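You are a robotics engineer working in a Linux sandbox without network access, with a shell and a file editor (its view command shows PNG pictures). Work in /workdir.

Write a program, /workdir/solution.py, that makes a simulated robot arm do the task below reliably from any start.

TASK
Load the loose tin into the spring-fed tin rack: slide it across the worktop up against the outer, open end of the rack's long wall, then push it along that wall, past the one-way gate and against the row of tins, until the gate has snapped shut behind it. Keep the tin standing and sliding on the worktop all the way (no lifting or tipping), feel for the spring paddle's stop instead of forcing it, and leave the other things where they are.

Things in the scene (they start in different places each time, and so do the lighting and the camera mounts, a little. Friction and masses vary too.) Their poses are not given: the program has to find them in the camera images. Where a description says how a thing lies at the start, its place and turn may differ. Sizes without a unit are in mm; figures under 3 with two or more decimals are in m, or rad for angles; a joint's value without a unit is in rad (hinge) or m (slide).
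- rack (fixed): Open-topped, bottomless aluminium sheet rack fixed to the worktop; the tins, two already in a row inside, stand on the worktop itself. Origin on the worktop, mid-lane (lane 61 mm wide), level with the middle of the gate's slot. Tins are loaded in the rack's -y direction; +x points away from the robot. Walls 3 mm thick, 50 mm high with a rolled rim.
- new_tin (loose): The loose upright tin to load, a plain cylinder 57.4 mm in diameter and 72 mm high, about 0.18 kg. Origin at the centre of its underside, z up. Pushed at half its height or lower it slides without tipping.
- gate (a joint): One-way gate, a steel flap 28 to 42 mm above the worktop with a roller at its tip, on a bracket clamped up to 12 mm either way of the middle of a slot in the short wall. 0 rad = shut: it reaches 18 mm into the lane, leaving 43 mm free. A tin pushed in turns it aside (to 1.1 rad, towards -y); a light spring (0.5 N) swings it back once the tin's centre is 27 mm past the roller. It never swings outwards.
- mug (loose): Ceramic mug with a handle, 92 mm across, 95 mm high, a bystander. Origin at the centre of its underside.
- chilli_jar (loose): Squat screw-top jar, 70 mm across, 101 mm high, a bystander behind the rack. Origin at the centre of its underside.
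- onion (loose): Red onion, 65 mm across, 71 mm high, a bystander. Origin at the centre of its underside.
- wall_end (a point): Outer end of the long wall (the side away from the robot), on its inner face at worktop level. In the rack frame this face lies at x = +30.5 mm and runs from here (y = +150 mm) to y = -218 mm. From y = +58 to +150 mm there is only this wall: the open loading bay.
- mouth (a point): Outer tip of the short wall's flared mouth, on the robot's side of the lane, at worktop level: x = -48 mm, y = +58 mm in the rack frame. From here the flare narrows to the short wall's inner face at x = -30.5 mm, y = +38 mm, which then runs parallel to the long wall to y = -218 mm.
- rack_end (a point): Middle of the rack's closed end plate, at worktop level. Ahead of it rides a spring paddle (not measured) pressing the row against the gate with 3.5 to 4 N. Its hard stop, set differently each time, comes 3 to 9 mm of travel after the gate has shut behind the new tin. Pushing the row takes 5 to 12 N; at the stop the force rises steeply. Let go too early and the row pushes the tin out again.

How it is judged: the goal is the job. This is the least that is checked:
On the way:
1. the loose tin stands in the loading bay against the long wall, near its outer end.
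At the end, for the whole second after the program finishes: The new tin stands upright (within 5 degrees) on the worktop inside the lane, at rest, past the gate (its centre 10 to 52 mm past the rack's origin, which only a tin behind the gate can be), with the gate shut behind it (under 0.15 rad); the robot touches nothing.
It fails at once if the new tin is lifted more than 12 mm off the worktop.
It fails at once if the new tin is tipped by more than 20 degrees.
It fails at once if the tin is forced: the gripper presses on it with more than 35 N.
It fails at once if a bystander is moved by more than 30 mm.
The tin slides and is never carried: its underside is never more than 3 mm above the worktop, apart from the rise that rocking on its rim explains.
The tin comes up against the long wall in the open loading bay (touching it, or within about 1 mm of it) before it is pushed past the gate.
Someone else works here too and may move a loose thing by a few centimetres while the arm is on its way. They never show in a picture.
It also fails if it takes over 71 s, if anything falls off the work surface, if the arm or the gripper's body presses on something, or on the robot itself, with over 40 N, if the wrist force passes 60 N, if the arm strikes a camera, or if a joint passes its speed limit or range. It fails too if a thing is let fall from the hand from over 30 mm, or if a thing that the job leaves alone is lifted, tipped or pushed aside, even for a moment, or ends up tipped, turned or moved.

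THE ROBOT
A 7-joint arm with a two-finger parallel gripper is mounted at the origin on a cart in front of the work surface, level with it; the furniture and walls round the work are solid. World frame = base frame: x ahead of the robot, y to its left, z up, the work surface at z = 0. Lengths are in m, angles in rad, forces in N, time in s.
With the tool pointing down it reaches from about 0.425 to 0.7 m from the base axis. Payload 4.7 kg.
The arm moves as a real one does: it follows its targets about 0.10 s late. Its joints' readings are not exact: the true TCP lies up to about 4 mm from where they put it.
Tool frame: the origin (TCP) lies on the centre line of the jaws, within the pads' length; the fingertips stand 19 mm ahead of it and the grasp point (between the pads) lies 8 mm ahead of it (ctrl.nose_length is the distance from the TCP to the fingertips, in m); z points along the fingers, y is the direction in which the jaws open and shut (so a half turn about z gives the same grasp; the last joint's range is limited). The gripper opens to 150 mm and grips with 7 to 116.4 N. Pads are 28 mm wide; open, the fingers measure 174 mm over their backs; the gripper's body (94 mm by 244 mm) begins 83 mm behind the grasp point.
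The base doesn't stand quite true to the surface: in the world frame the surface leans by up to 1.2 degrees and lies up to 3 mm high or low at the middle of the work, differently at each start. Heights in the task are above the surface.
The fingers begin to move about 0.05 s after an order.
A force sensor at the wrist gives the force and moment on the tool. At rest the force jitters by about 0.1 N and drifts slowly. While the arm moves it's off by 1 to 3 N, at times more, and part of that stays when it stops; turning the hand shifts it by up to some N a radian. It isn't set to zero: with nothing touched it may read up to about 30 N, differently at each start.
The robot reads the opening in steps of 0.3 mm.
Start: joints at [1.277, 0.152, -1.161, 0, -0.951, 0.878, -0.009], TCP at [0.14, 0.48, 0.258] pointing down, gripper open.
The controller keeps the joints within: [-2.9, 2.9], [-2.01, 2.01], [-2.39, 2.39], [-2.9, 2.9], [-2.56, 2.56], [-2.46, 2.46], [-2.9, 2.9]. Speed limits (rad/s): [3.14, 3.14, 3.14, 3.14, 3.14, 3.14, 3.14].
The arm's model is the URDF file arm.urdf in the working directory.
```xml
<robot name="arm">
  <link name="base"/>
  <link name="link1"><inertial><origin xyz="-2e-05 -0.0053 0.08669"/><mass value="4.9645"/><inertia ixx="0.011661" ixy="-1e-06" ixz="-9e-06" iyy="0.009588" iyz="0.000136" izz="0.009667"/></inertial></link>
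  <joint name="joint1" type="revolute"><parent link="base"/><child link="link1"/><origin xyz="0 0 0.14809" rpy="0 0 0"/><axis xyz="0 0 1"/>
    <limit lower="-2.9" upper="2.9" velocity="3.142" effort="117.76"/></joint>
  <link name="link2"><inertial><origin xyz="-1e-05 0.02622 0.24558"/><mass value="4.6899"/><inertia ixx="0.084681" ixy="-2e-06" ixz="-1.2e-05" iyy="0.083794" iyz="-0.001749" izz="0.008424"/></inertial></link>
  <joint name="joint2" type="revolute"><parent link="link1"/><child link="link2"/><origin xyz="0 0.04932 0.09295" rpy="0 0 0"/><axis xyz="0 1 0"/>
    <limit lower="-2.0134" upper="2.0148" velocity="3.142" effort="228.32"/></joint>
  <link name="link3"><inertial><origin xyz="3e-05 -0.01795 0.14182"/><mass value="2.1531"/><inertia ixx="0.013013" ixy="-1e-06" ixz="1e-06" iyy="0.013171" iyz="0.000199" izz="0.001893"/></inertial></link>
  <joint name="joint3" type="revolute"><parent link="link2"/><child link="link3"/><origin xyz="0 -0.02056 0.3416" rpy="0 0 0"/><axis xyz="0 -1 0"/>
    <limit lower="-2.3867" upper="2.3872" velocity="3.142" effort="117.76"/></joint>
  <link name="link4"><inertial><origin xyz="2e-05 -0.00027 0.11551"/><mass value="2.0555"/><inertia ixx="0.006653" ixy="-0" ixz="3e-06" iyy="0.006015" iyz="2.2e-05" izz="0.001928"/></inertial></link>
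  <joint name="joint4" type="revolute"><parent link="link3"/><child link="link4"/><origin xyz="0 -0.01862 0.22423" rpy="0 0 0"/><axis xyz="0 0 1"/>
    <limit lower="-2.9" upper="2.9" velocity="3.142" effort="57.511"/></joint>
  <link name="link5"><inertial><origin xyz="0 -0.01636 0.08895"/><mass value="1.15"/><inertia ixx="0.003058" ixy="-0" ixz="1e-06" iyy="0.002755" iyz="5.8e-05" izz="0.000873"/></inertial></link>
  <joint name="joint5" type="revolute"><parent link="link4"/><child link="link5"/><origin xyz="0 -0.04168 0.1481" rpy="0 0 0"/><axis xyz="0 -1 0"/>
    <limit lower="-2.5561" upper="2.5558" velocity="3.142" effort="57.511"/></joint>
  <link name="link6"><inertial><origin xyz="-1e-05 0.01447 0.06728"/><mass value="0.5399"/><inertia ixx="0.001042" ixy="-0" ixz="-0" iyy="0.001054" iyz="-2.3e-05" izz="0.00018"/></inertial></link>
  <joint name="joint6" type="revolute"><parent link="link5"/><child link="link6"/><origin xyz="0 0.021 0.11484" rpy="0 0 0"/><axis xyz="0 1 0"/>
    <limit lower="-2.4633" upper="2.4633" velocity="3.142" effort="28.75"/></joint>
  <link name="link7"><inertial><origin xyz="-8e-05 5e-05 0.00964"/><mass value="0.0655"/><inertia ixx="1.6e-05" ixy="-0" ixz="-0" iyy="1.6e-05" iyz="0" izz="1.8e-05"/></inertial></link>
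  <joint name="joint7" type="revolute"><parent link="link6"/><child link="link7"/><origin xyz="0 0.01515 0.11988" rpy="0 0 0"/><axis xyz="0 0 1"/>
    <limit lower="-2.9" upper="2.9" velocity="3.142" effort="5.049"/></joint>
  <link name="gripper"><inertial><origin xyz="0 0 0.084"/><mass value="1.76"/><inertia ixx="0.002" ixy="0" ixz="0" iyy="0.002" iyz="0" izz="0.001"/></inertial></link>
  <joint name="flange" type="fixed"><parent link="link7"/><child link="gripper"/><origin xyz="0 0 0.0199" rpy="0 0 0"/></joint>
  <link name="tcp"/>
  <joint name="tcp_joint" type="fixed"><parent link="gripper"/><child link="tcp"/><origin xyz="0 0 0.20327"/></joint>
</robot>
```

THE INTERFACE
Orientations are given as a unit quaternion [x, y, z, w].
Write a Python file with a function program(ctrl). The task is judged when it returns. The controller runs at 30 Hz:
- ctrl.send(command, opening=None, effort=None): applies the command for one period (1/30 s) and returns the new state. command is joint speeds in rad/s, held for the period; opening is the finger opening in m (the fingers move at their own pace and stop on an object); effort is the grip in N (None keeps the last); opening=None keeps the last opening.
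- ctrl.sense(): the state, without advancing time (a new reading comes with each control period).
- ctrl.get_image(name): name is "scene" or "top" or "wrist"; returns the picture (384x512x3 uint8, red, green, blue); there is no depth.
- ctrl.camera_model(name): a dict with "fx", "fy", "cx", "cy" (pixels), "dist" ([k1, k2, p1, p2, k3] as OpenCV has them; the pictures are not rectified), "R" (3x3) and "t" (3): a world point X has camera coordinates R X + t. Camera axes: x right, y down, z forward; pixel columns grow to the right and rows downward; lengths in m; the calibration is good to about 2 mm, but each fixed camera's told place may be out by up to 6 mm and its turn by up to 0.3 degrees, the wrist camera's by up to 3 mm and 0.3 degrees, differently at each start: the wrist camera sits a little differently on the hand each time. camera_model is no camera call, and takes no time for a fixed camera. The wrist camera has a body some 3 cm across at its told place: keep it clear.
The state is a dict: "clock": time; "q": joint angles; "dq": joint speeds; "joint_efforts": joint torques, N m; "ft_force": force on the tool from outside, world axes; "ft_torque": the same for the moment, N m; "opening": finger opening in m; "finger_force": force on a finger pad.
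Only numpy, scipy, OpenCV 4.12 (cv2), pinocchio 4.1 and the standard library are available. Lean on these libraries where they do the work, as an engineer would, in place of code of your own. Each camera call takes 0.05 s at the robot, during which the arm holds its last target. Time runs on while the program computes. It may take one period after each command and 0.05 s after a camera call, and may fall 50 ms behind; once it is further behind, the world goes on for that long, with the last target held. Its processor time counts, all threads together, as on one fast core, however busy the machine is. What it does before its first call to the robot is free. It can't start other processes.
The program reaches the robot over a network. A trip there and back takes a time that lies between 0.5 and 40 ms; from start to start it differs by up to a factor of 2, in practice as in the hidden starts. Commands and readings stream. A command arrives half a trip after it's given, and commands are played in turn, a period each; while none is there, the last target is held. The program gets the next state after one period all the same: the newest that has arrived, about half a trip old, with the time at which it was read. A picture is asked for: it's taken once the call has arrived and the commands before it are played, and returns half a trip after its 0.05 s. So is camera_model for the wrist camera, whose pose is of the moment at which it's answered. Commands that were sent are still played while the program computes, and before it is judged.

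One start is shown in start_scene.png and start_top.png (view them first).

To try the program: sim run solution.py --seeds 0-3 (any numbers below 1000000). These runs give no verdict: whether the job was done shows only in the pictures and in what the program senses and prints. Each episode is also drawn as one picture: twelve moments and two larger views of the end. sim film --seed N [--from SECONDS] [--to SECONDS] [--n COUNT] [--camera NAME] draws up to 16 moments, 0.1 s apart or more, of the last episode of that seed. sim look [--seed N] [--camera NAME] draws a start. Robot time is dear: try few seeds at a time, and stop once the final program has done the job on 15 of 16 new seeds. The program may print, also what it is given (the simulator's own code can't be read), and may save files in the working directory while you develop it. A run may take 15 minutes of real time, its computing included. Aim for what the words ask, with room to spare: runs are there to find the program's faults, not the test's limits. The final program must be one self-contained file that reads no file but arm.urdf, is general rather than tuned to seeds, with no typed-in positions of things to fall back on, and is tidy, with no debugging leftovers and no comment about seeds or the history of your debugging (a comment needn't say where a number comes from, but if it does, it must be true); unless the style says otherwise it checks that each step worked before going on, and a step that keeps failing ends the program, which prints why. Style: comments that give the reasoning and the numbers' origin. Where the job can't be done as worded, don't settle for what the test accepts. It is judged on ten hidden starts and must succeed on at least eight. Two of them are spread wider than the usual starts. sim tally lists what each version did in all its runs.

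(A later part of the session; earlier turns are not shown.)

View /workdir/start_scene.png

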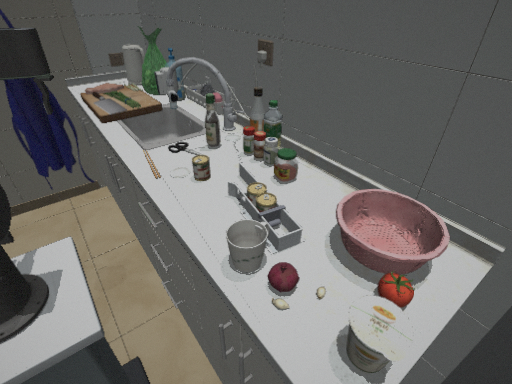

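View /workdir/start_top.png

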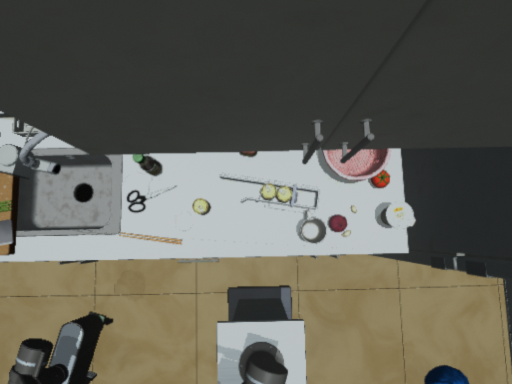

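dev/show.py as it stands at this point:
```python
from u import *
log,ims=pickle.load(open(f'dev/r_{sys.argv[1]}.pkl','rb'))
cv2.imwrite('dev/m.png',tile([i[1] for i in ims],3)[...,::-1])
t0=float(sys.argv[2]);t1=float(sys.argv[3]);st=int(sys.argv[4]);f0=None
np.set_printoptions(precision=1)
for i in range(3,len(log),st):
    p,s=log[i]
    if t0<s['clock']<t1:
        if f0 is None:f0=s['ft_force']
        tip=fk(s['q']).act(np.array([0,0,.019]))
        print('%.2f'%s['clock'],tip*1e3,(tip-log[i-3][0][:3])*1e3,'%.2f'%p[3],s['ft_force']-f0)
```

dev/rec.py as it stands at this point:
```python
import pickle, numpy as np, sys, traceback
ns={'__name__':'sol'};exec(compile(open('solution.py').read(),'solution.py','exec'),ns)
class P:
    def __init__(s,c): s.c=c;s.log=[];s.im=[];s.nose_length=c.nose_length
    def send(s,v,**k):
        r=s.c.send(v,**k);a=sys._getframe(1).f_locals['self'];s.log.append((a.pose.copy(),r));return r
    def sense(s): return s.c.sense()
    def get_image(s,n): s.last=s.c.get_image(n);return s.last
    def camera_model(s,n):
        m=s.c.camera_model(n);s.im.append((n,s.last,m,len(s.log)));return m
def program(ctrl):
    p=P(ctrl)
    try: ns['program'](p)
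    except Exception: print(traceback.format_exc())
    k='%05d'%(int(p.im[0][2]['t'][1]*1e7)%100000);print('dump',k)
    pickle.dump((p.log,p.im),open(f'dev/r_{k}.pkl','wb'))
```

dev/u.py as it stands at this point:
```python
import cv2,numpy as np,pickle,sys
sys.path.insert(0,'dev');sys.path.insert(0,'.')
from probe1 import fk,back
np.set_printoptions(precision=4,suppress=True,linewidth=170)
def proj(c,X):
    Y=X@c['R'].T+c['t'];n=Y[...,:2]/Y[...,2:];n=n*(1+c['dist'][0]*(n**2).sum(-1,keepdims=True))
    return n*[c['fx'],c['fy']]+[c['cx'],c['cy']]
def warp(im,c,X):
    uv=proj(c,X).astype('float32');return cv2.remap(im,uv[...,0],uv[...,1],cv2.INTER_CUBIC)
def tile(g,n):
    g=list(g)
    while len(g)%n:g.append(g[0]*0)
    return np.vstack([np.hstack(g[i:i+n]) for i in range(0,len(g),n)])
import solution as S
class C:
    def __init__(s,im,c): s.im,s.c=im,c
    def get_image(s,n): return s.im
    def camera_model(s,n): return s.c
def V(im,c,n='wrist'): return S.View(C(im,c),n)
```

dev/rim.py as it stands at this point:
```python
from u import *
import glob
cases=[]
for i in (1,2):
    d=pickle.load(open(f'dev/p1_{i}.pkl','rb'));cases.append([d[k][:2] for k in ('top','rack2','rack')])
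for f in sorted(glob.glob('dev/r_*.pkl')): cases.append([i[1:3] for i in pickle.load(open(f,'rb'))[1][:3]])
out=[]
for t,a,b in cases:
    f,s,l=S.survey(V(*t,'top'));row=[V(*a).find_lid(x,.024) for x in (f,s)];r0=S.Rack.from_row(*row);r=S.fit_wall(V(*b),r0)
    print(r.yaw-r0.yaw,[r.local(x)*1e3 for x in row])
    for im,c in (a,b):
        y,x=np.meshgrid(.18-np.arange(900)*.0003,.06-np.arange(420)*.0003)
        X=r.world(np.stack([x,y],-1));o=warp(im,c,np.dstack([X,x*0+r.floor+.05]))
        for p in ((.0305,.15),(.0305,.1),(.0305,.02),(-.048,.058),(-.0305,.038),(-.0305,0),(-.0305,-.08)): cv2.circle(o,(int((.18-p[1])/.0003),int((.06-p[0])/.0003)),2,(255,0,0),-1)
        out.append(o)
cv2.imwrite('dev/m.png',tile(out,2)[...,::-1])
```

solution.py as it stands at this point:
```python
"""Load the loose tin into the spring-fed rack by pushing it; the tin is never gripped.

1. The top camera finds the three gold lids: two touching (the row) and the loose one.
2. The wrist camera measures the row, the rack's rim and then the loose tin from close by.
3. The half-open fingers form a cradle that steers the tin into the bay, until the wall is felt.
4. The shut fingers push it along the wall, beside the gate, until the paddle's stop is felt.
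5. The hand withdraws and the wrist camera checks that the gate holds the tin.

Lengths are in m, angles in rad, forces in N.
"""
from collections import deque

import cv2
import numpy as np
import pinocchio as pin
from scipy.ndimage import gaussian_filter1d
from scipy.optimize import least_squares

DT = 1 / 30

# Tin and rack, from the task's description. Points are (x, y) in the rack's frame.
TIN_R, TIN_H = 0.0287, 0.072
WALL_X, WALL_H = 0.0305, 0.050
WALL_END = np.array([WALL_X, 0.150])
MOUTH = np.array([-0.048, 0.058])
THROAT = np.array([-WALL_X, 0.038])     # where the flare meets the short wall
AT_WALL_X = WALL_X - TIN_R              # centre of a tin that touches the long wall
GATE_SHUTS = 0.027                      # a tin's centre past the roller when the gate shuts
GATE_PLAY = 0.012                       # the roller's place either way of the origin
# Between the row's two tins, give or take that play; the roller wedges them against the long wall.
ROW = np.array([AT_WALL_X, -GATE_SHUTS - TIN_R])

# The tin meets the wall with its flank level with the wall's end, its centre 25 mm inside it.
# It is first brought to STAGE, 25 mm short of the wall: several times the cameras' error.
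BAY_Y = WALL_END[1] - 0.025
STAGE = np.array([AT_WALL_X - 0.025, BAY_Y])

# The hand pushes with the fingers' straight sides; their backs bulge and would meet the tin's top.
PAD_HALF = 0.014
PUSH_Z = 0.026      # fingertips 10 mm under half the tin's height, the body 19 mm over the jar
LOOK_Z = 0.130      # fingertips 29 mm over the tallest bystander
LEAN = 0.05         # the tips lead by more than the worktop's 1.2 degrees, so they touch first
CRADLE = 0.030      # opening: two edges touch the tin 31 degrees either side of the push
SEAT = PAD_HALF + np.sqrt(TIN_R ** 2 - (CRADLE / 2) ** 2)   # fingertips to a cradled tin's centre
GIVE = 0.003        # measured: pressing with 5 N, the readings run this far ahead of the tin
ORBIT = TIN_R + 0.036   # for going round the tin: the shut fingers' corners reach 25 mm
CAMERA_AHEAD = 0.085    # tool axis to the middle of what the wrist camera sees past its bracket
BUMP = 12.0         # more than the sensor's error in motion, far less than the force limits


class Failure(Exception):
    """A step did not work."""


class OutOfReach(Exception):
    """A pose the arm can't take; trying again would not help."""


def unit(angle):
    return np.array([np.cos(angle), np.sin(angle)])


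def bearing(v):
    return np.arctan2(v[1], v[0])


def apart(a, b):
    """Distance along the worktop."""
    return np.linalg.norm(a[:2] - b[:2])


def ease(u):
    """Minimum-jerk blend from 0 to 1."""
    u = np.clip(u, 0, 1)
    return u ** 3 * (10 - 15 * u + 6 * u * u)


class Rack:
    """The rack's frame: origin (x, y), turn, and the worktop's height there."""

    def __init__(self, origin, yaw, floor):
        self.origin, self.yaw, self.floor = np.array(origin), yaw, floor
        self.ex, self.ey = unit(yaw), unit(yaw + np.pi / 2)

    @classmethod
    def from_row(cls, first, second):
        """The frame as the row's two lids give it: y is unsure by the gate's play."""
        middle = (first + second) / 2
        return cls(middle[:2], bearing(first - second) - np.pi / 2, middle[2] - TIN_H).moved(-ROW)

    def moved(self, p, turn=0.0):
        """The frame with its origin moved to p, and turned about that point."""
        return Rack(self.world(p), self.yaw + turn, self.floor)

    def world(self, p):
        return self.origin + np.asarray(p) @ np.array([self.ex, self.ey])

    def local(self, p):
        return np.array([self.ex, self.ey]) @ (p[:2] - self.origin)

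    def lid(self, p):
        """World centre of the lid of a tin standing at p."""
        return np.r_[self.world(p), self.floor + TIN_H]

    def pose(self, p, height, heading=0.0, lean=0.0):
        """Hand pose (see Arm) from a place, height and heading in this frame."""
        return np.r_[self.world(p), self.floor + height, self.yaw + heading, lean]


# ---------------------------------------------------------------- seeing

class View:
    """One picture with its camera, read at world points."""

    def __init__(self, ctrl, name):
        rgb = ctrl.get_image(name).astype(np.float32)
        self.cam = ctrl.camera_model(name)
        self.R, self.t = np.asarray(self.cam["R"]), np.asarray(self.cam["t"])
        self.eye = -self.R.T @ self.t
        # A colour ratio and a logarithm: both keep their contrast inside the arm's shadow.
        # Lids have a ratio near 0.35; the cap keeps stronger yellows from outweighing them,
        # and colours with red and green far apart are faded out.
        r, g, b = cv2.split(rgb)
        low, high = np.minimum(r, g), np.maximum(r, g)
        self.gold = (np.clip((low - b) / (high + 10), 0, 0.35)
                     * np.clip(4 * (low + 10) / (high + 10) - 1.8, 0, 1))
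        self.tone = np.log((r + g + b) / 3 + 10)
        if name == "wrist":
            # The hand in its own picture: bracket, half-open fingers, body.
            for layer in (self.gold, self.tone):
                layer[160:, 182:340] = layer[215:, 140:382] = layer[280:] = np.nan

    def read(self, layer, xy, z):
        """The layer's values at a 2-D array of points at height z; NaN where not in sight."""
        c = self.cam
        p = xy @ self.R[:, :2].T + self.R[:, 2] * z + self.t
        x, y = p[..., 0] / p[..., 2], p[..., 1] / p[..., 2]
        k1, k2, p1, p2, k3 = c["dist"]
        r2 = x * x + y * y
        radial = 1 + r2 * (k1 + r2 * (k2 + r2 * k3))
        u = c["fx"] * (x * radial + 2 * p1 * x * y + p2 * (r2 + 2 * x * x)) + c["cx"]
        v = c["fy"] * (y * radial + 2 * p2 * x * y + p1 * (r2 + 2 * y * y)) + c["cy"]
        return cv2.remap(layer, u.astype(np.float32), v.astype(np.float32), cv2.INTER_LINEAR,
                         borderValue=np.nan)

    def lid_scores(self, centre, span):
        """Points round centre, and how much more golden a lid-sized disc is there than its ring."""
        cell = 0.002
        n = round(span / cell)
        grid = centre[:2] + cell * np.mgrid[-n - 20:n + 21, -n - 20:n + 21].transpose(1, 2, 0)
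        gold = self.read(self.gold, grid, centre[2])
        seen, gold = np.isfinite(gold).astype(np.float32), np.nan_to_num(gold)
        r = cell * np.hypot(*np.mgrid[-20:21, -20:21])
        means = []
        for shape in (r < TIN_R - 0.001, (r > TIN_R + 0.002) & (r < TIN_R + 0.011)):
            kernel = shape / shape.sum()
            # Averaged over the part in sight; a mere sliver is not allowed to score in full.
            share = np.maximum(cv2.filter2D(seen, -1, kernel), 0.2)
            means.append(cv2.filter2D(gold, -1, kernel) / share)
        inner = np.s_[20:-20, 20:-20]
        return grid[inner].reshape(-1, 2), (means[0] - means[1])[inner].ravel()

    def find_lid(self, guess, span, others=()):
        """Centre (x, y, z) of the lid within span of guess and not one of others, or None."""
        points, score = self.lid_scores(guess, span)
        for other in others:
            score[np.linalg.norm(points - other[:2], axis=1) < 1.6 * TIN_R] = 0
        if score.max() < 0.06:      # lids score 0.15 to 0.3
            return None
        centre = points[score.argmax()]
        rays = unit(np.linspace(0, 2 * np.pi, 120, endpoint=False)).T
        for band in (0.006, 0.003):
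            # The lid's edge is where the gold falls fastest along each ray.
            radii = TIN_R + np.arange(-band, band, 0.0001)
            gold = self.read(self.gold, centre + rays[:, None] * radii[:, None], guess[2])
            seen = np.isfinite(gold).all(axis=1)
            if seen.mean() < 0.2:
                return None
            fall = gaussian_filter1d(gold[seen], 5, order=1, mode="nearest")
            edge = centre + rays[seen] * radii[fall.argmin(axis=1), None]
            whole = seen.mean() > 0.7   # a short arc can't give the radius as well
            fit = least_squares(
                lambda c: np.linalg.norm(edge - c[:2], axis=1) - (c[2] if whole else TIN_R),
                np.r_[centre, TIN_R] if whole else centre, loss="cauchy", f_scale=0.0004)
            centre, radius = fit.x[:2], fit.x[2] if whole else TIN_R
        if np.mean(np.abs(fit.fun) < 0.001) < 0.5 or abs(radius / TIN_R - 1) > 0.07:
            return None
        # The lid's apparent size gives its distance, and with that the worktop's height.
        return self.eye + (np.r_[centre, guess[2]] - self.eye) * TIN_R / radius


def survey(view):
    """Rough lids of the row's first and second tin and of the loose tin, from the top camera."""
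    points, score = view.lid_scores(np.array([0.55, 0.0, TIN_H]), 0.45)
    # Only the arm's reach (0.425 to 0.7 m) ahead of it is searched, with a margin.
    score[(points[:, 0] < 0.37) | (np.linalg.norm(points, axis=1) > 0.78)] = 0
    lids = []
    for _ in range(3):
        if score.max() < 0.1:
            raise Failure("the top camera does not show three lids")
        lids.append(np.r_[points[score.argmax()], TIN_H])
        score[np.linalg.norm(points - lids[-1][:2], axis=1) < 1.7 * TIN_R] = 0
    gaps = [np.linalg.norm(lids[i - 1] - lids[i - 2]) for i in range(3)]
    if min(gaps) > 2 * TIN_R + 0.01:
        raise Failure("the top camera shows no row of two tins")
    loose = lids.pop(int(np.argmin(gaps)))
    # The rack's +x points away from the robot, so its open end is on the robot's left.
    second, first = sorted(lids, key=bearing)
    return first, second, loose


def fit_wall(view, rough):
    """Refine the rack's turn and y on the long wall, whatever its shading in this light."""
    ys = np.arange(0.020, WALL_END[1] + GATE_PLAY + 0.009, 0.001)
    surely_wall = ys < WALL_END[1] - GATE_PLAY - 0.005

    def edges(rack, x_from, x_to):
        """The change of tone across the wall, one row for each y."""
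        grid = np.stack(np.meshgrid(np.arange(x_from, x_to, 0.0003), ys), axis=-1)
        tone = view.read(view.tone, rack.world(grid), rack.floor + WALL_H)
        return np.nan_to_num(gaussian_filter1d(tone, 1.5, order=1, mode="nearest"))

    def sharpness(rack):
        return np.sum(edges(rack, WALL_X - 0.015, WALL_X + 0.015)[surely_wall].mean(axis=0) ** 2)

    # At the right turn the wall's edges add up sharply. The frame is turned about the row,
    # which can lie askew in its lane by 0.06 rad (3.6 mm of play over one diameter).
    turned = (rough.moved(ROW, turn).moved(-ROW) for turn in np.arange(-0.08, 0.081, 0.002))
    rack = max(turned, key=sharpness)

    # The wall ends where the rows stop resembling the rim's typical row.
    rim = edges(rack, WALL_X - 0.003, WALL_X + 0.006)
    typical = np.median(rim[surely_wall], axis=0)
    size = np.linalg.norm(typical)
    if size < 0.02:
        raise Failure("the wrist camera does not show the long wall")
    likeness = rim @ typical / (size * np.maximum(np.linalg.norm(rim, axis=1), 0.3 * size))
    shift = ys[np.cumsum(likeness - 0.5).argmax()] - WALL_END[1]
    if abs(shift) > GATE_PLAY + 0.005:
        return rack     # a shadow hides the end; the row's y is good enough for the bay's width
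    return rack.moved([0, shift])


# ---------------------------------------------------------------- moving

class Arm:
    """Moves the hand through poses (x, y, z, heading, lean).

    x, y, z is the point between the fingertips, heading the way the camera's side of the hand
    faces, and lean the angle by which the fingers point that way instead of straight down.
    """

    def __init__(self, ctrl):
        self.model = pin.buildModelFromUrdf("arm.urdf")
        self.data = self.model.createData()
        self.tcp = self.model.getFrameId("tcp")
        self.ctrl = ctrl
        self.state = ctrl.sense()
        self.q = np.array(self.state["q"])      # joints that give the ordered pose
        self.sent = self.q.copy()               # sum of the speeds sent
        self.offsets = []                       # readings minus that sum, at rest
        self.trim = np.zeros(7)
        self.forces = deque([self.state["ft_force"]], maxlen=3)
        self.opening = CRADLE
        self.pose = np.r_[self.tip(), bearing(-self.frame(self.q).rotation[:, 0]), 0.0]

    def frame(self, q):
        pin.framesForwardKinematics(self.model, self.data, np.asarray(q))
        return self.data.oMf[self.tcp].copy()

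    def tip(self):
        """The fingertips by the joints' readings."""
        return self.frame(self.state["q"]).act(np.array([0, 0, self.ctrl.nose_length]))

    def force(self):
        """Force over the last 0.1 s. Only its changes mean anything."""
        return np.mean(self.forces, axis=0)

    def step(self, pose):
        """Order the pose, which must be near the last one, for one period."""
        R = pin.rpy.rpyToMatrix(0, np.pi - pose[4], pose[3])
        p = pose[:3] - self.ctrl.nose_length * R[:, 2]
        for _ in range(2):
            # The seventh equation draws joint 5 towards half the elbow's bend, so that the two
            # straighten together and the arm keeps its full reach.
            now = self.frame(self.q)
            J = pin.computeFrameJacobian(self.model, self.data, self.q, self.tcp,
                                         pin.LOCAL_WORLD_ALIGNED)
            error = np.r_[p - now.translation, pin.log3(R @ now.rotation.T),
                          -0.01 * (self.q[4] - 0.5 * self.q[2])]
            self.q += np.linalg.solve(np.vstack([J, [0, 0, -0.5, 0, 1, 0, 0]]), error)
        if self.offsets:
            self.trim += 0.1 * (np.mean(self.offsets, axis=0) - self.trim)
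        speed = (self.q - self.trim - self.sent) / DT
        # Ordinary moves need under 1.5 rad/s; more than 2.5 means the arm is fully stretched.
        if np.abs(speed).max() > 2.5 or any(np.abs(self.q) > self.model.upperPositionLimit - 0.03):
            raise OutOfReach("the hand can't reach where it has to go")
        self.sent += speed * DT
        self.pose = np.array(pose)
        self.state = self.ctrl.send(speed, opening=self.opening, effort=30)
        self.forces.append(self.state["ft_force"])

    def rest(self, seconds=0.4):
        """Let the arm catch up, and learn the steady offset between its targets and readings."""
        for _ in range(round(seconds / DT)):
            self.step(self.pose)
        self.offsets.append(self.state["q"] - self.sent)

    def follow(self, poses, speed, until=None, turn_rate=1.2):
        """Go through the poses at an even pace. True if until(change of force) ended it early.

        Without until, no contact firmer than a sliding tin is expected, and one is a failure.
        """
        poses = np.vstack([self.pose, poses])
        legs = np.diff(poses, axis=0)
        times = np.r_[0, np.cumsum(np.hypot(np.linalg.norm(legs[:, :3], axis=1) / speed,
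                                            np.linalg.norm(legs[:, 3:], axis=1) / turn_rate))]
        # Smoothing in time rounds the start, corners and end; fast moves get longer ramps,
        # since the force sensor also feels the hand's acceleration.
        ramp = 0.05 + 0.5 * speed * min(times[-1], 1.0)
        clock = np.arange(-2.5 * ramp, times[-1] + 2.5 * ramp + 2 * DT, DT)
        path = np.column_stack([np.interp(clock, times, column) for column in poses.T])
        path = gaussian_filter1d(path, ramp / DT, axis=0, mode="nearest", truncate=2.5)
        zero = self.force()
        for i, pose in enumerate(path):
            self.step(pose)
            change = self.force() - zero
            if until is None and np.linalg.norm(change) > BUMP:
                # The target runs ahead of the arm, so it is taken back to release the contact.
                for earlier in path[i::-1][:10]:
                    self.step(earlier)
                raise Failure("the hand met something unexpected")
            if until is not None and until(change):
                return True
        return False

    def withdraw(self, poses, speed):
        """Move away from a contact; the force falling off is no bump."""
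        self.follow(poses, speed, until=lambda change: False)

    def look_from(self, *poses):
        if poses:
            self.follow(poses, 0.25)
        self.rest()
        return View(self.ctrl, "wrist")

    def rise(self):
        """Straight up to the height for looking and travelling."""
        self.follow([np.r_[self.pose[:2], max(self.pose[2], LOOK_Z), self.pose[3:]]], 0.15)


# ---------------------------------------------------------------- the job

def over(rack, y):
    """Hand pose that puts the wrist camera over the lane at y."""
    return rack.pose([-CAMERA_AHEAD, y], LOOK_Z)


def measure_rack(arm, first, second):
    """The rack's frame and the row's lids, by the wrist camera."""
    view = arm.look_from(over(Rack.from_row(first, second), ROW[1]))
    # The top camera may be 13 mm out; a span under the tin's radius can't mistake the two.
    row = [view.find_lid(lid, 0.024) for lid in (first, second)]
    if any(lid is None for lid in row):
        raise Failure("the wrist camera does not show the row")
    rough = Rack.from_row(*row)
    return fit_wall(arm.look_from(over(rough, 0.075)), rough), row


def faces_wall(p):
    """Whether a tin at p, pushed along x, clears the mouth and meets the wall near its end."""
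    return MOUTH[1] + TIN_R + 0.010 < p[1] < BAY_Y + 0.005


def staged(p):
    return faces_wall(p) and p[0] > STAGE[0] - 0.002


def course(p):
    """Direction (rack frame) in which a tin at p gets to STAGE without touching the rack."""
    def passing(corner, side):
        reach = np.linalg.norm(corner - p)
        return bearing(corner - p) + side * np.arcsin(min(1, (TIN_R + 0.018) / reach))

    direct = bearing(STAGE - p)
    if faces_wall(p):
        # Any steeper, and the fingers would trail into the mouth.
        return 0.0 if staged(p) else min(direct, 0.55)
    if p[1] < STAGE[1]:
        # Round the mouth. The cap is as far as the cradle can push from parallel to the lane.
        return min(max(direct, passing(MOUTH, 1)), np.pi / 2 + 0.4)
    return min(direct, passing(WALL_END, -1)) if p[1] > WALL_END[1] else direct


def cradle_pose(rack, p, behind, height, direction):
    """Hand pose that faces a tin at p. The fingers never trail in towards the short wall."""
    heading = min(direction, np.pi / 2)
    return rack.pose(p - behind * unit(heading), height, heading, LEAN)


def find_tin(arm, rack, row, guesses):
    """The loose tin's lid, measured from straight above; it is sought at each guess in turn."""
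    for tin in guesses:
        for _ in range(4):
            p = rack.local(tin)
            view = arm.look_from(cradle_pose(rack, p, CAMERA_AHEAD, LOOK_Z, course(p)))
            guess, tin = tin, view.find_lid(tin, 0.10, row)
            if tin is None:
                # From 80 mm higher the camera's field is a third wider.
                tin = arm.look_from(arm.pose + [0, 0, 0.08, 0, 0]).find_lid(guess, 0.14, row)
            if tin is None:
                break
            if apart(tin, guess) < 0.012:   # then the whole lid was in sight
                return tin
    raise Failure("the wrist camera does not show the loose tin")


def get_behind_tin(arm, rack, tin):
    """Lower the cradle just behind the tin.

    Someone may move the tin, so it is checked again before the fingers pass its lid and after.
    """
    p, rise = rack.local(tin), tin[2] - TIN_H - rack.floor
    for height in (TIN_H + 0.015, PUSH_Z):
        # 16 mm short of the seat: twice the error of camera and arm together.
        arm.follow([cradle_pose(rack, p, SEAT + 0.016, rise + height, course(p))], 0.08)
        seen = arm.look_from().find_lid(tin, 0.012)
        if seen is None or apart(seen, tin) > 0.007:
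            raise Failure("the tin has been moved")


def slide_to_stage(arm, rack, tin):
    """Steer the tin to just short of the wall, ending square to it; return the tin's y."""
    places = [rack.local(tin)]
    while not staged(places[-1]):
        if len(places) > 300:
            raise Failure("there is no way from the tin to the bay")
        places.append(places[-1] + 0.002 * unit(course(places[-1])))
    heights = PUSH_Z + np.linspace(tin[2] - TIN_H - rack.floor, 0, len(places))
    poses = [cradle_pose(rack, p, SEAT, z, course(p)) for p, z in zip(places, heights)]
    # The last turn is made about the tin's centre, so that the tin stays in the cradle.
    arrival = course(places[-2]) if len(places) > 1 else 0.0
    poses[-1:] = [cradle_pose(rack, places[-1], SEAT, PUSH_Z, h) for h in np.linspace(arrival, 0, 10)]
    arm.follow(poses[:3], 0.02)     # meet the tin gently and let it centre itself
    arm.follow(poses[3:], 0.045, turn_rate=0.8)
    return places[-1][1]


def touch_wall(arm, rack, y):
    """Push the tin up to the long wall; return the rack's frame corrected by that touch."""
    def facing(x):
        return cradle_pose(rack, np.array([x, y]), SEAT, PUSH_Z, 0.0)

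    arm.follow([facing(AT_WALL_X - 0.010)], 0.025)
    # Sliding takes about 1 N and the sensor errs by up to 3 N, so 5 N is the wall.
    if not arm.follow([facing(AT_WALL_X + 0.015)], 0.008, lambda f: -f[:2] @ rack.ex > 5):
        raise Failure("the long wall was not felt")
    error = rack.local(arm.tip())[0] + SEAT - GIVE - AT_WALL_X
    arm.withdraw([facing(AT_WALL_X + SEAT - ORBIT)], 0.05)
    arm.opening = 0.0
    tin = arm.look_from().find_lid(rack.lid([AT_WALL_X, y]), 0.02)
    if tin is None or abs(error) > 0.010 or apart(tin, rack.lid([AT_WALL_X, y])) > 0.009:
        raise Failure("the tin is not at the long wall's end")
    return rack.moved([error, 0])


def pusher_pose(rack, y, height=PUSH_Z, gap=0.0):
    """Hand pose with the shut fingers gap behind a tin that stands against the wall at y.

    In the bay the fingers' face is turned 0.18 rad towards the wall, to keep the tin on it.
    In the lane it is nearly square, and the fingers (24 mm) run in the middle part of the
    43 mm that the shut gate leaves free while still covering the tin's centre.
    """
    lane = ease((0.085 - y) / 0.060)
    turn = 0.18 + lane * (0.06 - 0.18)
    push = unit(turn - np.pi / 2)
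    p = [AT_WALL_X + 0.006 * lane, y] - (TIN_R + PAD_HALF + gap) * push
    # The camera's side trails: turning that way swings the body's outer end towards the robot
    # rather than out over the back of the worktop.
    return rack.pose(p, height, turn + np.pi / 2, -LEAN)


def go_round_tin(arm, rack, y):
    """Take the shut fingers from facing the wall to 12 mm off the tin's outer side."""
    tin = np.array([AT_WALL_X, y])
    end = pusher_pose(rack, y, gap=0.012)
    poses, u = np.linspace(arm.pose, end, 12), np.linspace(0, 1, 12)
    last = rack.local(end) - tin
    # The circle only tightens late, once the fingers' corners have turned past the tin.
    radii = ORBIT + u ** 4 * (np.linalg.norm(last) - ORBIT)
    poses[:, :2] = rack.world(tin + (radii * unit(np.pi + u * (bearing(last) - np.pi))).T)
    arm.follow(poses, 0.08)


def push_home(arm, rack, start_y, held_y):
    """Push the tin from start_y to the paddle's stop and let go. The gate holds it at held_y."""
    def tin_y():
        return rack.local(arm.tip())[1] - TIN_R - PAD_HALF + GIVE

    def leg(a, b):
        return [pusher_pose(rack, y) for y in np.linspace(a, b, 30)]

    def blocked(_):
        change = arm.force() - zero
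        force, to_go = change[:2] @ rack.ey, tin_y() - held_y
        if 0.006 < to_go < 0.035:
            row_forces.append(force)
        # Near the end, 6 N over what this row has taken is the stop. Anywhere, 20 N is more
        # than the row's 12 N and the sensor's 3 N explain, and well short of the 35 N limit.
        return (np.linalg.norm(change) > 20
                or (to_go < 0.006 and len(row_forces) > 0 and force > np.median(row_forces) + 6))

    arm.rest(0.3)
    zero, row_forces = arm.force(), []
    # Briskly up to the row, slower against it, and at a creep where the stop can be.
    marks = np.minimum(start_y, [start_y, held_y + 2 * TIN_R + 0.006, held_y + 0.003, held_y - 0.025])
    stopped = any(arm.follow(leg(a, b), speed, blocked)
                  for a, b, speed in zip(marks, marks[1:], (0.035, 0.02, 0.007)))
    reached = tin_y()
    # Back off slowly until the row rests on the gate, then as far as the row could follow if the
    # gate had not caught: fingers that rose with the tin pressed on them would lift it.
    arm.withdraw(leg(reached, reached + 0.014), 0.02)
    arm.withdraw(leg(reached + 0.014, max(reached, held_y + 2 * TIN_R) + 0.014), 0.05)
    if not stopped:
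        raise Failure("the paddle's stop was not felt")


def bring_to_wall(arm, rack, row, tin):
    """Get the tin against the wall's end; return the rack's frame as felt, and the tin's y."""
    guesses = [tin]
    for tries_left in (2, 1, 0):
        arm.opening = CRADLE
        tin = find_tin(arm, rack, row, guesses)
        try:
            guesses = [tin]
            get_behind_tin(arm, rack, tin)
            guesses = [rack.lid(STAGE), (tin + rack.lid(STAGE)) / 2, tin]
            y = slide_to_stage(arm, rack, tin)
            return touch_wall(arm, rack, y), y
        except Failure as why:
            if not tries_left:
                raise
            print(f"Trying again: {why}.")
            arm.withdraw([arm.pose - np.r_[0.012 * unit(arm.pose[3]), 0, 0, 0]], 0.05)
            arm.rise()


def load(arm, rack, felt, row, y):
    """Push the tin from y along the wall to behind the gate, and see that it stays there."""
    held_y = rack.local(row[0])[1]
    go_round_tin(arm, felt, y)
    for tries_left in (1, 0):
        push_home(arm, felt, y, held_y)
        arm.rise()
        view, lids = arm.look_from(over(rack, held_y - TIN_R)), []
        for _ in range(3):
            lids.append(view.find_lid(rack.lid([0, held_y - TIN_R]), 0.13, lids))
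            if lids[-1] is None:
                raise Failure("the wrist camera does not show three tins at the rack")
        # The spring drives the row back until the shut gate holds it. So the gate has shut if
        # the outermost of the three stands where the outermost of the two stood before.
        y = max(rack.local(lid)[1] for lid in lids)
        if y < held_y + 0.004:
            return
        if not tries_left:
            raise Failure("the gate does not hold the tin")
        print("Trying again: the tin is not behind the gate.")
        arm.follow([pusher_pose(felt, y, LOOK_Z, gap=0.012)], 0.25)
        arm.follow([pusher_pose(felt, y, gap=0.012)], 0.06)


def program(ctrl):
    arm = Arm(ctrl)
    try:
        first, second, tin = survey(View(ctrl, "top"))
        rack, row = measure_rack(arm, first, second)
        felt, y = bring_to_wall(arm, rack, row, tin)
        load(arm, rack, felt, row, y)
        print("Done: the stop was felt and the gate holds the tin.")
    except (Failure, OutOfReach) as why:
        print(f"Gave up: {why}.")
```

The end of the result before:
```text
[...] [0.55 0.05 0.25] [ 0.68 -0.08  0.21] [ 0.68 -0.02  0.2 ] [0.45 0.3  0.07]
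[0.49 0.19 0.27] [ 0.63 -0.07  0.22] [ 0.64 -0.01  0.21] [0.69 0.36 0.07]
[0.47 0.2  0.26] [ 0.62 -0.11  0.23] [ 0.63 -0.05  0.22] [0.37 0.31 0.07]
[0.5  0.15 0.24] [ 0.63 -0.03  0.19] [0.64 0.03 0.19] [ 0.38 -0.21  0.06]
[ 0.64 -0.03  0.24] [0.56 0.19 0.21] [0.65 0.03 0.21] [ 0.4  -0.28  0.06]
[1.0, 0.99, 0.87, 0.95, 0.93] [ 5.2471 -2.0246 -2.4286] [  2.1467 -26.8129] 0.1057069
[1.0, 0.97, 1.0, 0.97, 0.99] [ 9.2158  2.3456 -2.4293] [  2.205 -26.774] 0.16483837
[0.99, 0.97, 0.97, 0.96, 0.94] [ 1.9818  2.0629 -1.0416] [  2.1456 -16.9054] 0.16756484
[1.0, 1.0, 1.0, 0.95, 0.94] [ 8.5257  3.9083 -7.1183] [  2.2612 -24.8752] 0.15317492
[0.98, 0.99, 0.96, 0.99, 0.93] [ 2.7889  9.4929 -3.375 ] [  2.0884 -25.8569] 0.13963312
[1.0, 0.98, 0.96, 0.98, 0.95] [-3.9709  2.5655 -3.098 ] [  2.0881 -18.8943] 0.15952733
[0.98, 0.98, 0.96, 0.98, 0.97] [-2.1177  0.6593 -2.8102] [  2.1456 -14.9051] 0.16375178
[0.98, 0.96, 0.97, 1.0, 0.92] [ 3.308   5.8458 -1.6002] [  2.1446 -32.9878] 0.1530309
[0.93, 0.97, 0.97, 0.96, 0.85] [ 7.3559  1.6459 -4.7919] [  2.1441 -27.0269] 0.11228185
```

```bash
cd /workdir; python3 dev/show.py 06185 43 53 6; python3 - <<'E'
s=open('solution.py').read()
def rep(a,b):
    global s
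    assert s.count(a)==1,(a,s.count(a)); s=s.replace(a,b)
rep("THROAT = np.array([-WALL_X, 0.038])     # where the flare meets the short wall\n","")
rep("the row, the rack's rim and","the row, the long wall and")
rep("< 0.06:      # lids score 0.15 to 0.3","< 0.05:      # lids score 0.1 to 0.3; the circle fit rejects look-alikes")
rep('''        # A colour ratio and a logarithm''','''        # The pixels richest in blue are mostly white worktop; they give the light's tint.
        pixels = rgb[::4, ::4].reshape(-1, 3)
        white = np.median(pixels[pixels[:, 2] >= np.percentile(pixels[:, 2], 88)], axis=0) + 1
        rgb *= white.mean() / white
        # A colour ratio and a logarithm''')
rep('''def program(ctrl):''','''def twice(step):
    """Give a looking step a second chance with a fresh picture."""
    try:
        return step()
    except Failure as why:
        print(f"Trying again: {why}.")
        return step()


def program(ctrl):''')
rep('= survey(View(ctrl, "top"))','= twice(lambda: survey(View(ctrl, "top")))')
rep('= measure_rack(arm, first, second)','= twice(lambda: measure_rack(arm, first, second))')
rep('''    return rack.pose(p, height, turn + np.pi / 2, -LEAN)''','''    return rack.pose(p, height + 0.01 * y, turn + np.pi / 2, -LEAN)''')
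rep('''still covering the tin's centre.
''','''still covering the tin's centre. They sink by
    1 in 100 on the way, so that on a worktop leaning away they hardly draw the tin upwards.
''')
rep('''    poses[-1:] = [cradle_pose(rack, places[-1], SEAT, PUSH_Z, h) for h in np.linspace(arrival, 0, 10)]''','''    poses[-1:] = [cradle_pose(rack, places[-1], SEAT, PUSH_Z, heading)
                  for heading in np.linspace(arrival, 0, 10)]''')
rep("marks = np.minimum(start_y, [start_y, held_y + 2 * TIN_R + 0.006, held_y + 0.003, held_y - 0.025])","marks = [start_y] + [min(start_y, held_y + d) for d in (2 * TIN_R + 0.006, 0.003, -0.025)]")
rep('''and let go. The gate holds it at held_y."""''','''and let go; the gate holds it at held_y.

    Returns how far beyond held_y the stop was felt, and the force there.
    """''')
rep("    reached = tin_y()\n","    reached, force = tin_y(), np.linalg.norm(arm.force() - zero)\n")
rep('''stop was not felt")
''','''stop was not felt")
    return held_y - reached, force
''')
rep("        push_home(arm, felt, y, held_y)","        beyond, force = push_home(arm, felt, y, held_y)")
rep('''        if y < held_y + 0.004:
            return
''','''        if y < held_y + 0.004:
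            print(f"Done: the gate holds the tin {-1000 * y:.0f} mm past the rack's origin; "
                  f"the stop was felt {1000 * beyond:.0f} mm further in, at {force:.0f} N.")
            return
''')
rep('''        print("Done: the stop was felt and the gate holds the tin.")\n''','')
open('solution.py','w').write(s)
E
python3 -c "
from dev.u import *
import glob
T=[pickle.load(open(f,'rb'))[1] for f in glob.glob('dev/r_*.pkl')]
for t in T:
    v=V(*t[0][1:3],'top')
    p,s=v.lid_scores(np.array([.55,0,.072]),.45);s[(p[:,0]<.37)|(np.linalg.norm(p,axis=1)>.78)]=0;o=[]
    for j in range(4): k=s.argmax();o.append(s[k].round(2));s[np.linalg.norm(p-p[k],axis=1)<.049]=0
    a,b,l=S.survey(v);row=[V(*t[1][1:3]).find_lid(x,.024) for x in (a,b)];r=S.fit_wall(V(*t[2][1:3]),S.Rack.from_row(*row));v=V(*t[-1][1:3])
    print(*o,r.local(row[0])*1e3,r.floor,V(*t[3][1:3]).find_lid(l,.1,row),v.lid_scores(row[1],.01)[1].max())
"
```

```text
43.02 [646.  121.8  21.6] [-0.1 -0.2 -0.1] 1.62 [0. 0. 0.]
43.23 [647.2 114.9  21.6] [-0.4 -0.3 -0.1] 1.60 [-1.1 -0.   0.7]
43.42 [647.7 107.9  21.7] [-1.6 -0.6 -0.1] 1.57 [-1.4 -0.1  0. ]
43.62 [648.1 100.9  21.7] [-2.5 -0.7 -0. ] 1.56 [-0.9 -0.6 -0.7]
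43.83 [650.7  94.6  21.8] [-0.8 -0.4  0.1] 1.55 [-0.6  0.2  0.4]
44.02 [651.1  92.9  21.7] [-0.4 -0.4 -0.1] 1.55 [-1.1  0.1  0.4]
44.23 [651.2  92.9  21.6] [-0.3 -0.3 -0.1] 1.55 [-0.8 -0.3  0.4]
44.42 [651.6  90.2  21.6] [ 0.1 -0.1 -0.1] 1.54 [-1.3 -0.5  0.2]
44.62 [652.1  86.2  21.6] [ 0.8 -0.1 -0.2] 1.54 [-1.2  0.9  0.9]
44.83 [654.5  83.9  21.7] [ 3.5  1.6 -0.1] 1.54 [ 0.9  3.6 -0.9]
45.02 [652.6  79.5  21.6] [ 1.9  1.1 -0.1] 1.54 [ 0.7  5.  -1.7]
45.23 [652.2  75.5  21.6] [ 1.9  1.1 -0.2] 1.54 [ 0.5  5.1 -1. ]
45.42 [651.8  71.6  21.5] [ 1.9  1.2 -0.2] 1.54 [ 1.4  4.9 -1.6]
45.62 [651.5  67.6  21.5] [ 1.9  1.2 -0.3] 1.54 [ 1.1  5.1 -1.9]
45.83 [651.2  63.6  21.4] [ 1.9  1.2 -0.3] 1.54 [ 0.8  4.8 -2.1]
46.02 [650.6  59.5  21.4] [ 1.7  1.1 -0.4] 1.54 [ 1.   4.9 -1.9]
46.23 [650.2  55.5  21.3] [ 1.7  1.  -0.4] 1.54 [ 1.   4.8 -1.8]
46.42 [650.   51.6  21.4] [ 1.8  1.1 -0.4] 1.54 [ 1.3  4.9 -2.1]
46.62 [649.5  47.6  21.3] [ 1.6  1.  -0.4] 1.54 [ 0.9  4.5 -2.7]
46.83 [648.8  43.5  21.2] [ 1.3  0.9 -0.5] 1.54 [ 0.9  4.3 -2.4]
47.02 [648.1  39.3  21.2] [ 1.   0.8 -0.6] 1.54 [ 0.5  3.8 -3.1]
47.23 [646.9  35.   21.3] [ 0.1  0.4 -0.4] 1.54 [-0.2  4.  -3.3]
47.42 [646.3  33.3  21.4] [-0.4  0.1 -0.3] 1.54 [-0.2  4.2 -2.7]
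47.62 [646.3  33.3  21.5] [-0.4  0.2 -0.2] 1.54 [-0.1  3.9 -2.9]
47.83 [646.6  32.3  21.6] [ 0.   0.3 -0.1] 1.54 [-0.1  4.1 -3.1]
48.02 [646.2  30.8  21.6] [-0.3  0.2 -0.2] 1.54 [-0.2  4.  -3. ]
48.23 [646.1  29.4  21.6] [-0.2  0.2 -0.2] 1.54 [ 0.   4.3 -2.9]
48.42 [646.2  27.5  21.6] [ 0.  -0.3 -0.1] 1.54 [-0.8  3.8 -3. ]
48.62 [645.9  26.1  21.6] [-0.2 -0.3 -0.1] 1.54 [-0.6  3.7 -2.7]
48.83 [645.8  24.9  21.6] [-0.2 -0.2 -0.1] 1.54 [-0.6  4.3 -2.5]
49.02 [646.1  24.6  21.7] [ 0.3  1.  -0.1] 1.54 [-0.1  7.3 -3.3]
49.23 [646.4  24.2  21.8] [0.7 2.  0.1] 1.54 [ 0.9  9.3 -3.5]
49.42 [647.1  23.6  22.1] [1.5 2.7 0.3] 1.54 [ 1.8 11.3 -3. ]
49.62 [647.3  23.5  22.2] [1.8 3.3 0.4] 1.54 [ 1.5 12.  -3.5]
49.83 [647.3  23.5  22.2] [1.6 1.2 0.4] 1.54 [ 1.9 11.8 -3.1]
50.02 [647.2  23.8  22.1] [ 1.1 -2.   0.4] 1.54 [ 1.6  6.6 -3.1]
50.23 [646.3  25.   22.3] [-0.  -4.4  0.5] 1.54 [-0.2  1.3 -1.4]
50.42 [644.2  29.5  22.4] [-2.5 -3.6  0.7] 1.54 [-1.1 -1.2  1.1]
50.62 [645.3  34.7  21.8] [-1.6 -1.9  0.1] 1.54 [-1.  -0.1  0.4]
50.83 [646.7  39.   21.7] [-0.6 -1.2 -0.1] 1.54 [ 0.  -0.6  0.5]
51.02 [647.4  42.8  21.6] [-0.3 -1.  -0.1] 1.54 [-0.6 -0.9  0. ]
51.23 [647.7  45.4  21.6] [-0.1 -1.  -0.1] 1.54 [-0.6 -0.7  0.5]
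51.42 [647.8  45.5  21.7] [-0.1 -1.  -0.1] 1.54 [-0.8 -0.5  0.2]
51.62 [646.5  46.   23.4] [-1.3 -0.5 -2.7] 1.54 [-0.5 -0.1  0.6]
51.83 [646.7  46.2  44.4] [-1.1 -0.3 -3.6] 1.54 [-2.6 -1.5 -1.2]
52.02 [647.9  46.4  75.8] [ 0.  -0.1 -1.9] 1.54 [-0.2  0.4  0.6]
52.23 [648.   46.5 105.4] [ 0.2 -0.  -1.8] 1.54 [-1.5 -1.   0.8]
52.42 [648.3  46.6 126. ] [ 0.5  0.1 -0.9] 1.54 [-0.6  0.1  1.9]
52.62 [647.4  46.5 129.1] [-0.4 -0.  -0.9] 1.54 [-0.9 -0.6  0.2]
52.83 [647.4  46.5 129.5] [-0.3  0.1 -0.5] 1.54 [-1.1 -0.7  0.3]
0.27 0.23 0.23 0.07 [  2.1465 -26.8274] -0.002299114884029216 [0.5016 0.0315 0.0708] 0.1261791
0.25 0.23 0.23 0.07 [  2.205  -26.7751] -0.0020016226414527744 [0.554  0.2816 0.0675] 0.1612365
0.28 0.24 0.23 0.06 [  2.1456 -16.9008] -0.00040162558894420164 [0.5353 0.0797 0.0703] 0.16430409
0.27 0.23 0.23 0.07 [  2.2611 -24.8813] -0.006508514871474511 [0.4308 0.0452 0.0622] 0.16075167
0.25 0.24 0.22 0.06 [  2.0883 -25.8671] -0.003887202946909349 [0.4946 0.2861 0.0654] 0.13957287
0.26 0.24 0.22 0.07 [  2.0882 -18.8852] -0.0026830223321886587 [0.5454 0.1532 0.0696] 0.15689002
0.27 0.23 0.23 0.06 [  2.1455 -14.9071] -0.0023956006763305032 [0.5356 0.08   0.0692] 0.16324699
0.26 0.22 0.21 0.06 [  2.1446 -32.9863] -0.0019295467534990313 [0.5601 0.0682 0.0695] 0.15765089
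0.26 0.21 0.21 0.06 [  2.1441 -27.0251] -0.004263538021355165 [0.4883 0.1912 0.0681] 0.11456271
```

```bash
cd /workdir; python3 - <<'E'
s=open('solution.py').read()
def rep(a,b):
    global s
    assert s.count(a)==1,(a,s.count(a)); s=s.replace(a,b)
rep("height + 0.01 * y, turn","height, turn")
rep(''' They sink by
    1 in 100 on the way, so that on a worktop leaning away they hardly draw the tin upwards.
''','\n')
rep('''        self.opening = CRADLE
        self.pose''','''        self.opening = CRADLE
        self.sink = 0.0                         # the hand runs this much below its poses
        self.pose''')
rep("self.ctrl.nose_length * R[:, 2]\n","self.ctrl.nose_length * R[:, 2] - [0, 0, self.sink]\n")
rep('''    def rise(self):
        """Straight up to the height for looking and travelling."""
''','''    def keep_down(self, upward_force):
        """Sink for one period unless the fingers already bear down on the tin with 1 N.

        Pressed against the row, the tin sticks to the fingers with more than its weight, so
        level fingers would draw it off a worktop that leans away. They only ever sink, and by
        3 mm at most: twice what 1.2 degrees make over the row's travel.
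        """
        rate = 0.0005 * np.clip(1 - upward_force, 0, 3)
        self.sink = min(self.sink + rate * DT, 0.003)

    def rise(self):
        """Straight up to the height for looking and travelling."""
        self.pose[2] -= self.sink
        self.sink = 0.0
''')
rep('''    def blocked(_):
''','''    def feel(_):
        """Called every period: keeps the tin down, and says whether the push has to end."""
''')
rep('''        if 0.006 < to_go < 0.035:
''','''        if to_go < 2 * TIN_R:
            arm.keep_down(change[2])
        if 0.006 < to_go < 0.035:
''')
rep("speed, blocked)","speed, feel)")
open('solution.py','w').write(s)
E
rm dev/r_*.pkl; sim run dev/rec.py --seeds 5,6,10,0; cat > dev/fz.py <<'E'
from u import *
import glob
np.set_printoptions(precision=1,linewidth=220)
for f in glob.glob('dev/r_*.pkl'):
    log,ims=pickle.load(open(f,'rb'));L=log[ims[-2][3]:];h=np.array([p[3] for p,s in L]);i0=int(np.argmax(h>h.max()-1e-6))+9
    F=np.array([s['ft_force'] for p,s in L]);F=S.gaussian_filter1d(F-F[i0-3:i0].mean(0),1.5,axis=0)[i0+80:i0+400:12];z=np.array([fk(s['q']).act(np.array([0,0,.019]))[2] for p,s in L])[i0+80:i0+400:12]
    print(f);print(np.c_[F,z*1e3].T)
E
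python3 dev/fz.py
```

```text
seed 5: ran (59.93 s, 0.23 s of it while the program computed)
  peaks (forces smoothed over 0.04 s; joint_speed as a share of its limit): {'wrist_N': 13.95, 'joint_speed': 0.3}
  printed:
    Trying again: the tin is not behind the gate.
    Done: the gate holds the tin 28 mm past the rack's origin; the stop was felt 3 mm further in, at 12 N.
    dump 06185
seed 6: ran (41.74 s, 0.18 s of it while the program computed)
  peaks (forces smoothed over 0.04 s; joint_speed as a share of its limit): {'wrist_N': 13.48, 'joint_speed': 0.3}
  printed:
    Done: the gate holds the tin 21 mm past the rack's origin; the stop was felt 8 mm further in, at 13 N.
    dump 01435
seed 10: ran (59.05 s, 0.19 s of it while the program computed)
  peaks (forces smoothed over 0.04 s; joint_speed as a share of its limit): {'wrist_N': 13.44, 'joint_speed': 0.3}
  printed:
    Trying again: the tin is not behind the gate.
    Gave up: the gate does not hold the tin.
    dump 65056
seed 0: ran (43.7 s, 0.22 s of it while the program computed)
  peaks (forces smoothed over 0.04 s; joint_speed as a share of its limit): {'wrist_N': 13.26, 'joint_speed': 0.3}
  printed:
    Done: the gate holds the tin 17 mm past the rack's origin; the stop was felt 4 mm further in, at 13 N.
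    dump 15481
seed 0 drawn, picture: /workdir/pics/film_21_0.png
seed 5 drawn, picture: /workdir/pics/film_21_5.png
seed 6 drawn, picture: /workdir/pics/film_21_6.png
seed 10 drawn, picture: /workdir/pics/film_21_10.png
4 run
dev/r_01435.pkl
[[-0.3 -0.1 -0.1 -0.8  0.9  1.   0.8  0.7  0.4  0.8  0.5  0.4  0.6  0.6  0.3  0.6  0.6  0.5  0.3  0.4  0.5  0.5  0.4  0.4  0.4 -0.2  0.4]
 [ 0.4  0.3  0.6  3.3  5.5  5.8  6.2  6.4  6.2  6.3  6.   5.9  5.9  5.9  5.8  6.2  6.1 12.  13.5  2.2  0.1  0.1  0.1  0.3 -0.1  0.5  0.1]
 [ 0.2 -0.4  0.1  0.3 -0.7 -0.4  0.3  0.3  0.8  0.6  1.   1.2  1.1  0.9  0.8  1.2  1.3  1.1  1.2  0.5  0.3 -0.1 -0.3 -0.  -0.3 -0.  -0.6]
 [28.6 28.6 28.6 28.6 28.6 28.7 28.6 28.5 28.5 28.5 28.5 28.5 28.5 28.4 28.4 28.4 28.4 28.5 28.5 28.4 28.3 26.9 26.3 27.3 27.4 27.4 27.4]]
dev/r_65056.pkl
[[  0.9   0.2   0.8   0.8]
 [  0.6   0.    0.4   0.3]
 [ -0.9   0.1   0.1   0.1]
 [133.8 133.6 130.1 128. ]]
dev/r_15481.pkl
[[ -0.    0.6  -0.2   1.4   1.9   1.9   2.3   2.1   2.3   2.5   2.2   2.4   2.4   2.6   2.1   2.5   3.5   1.8   0.2   0.1   0.2   0.6   0.3   0.1   0.3   1.    0.1]
 [  1.    0.5   1.3   5.8   5.5   6.3   6.2   6.2   6.3   5.8   5.9   6.2   6.1   5.6   5.8  10.1  13.1   4.1   0.1   0.2  -0.2  -0.4  -0.6   0.2   0.2   0.1   0.6]
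 [ -0.3  -0.3  -0.4  -1.1  -1.4   0.7   0.4   0.7   0.4   0.2   0.8   0.9   1.    1.1   0.9   1.1   0.6   0.6  -0.   -0.6  -0.5   0.   -0.6   0.2  -0.2  -0.6   0.3]
 [ 26.2  26.3  26.3  26.3  26.3  26.2  26.2  26.1  26.   25.9  25.8  25.8  25.8  25.8  25.7  25.7  25.8  25.7  25.6  23.7  24.3  24.7  24.7  24.7  24.7  59.9 117.6]]
dev/r_06185.pkl
[[  0.7   0.5   0.6   0.6]
 [ -0.2  -0.7  -0.6  -0.1]
 [  0.1  -0.2  -0.1  -0.1]
 [132.8 132.  129.  126.2]]
```

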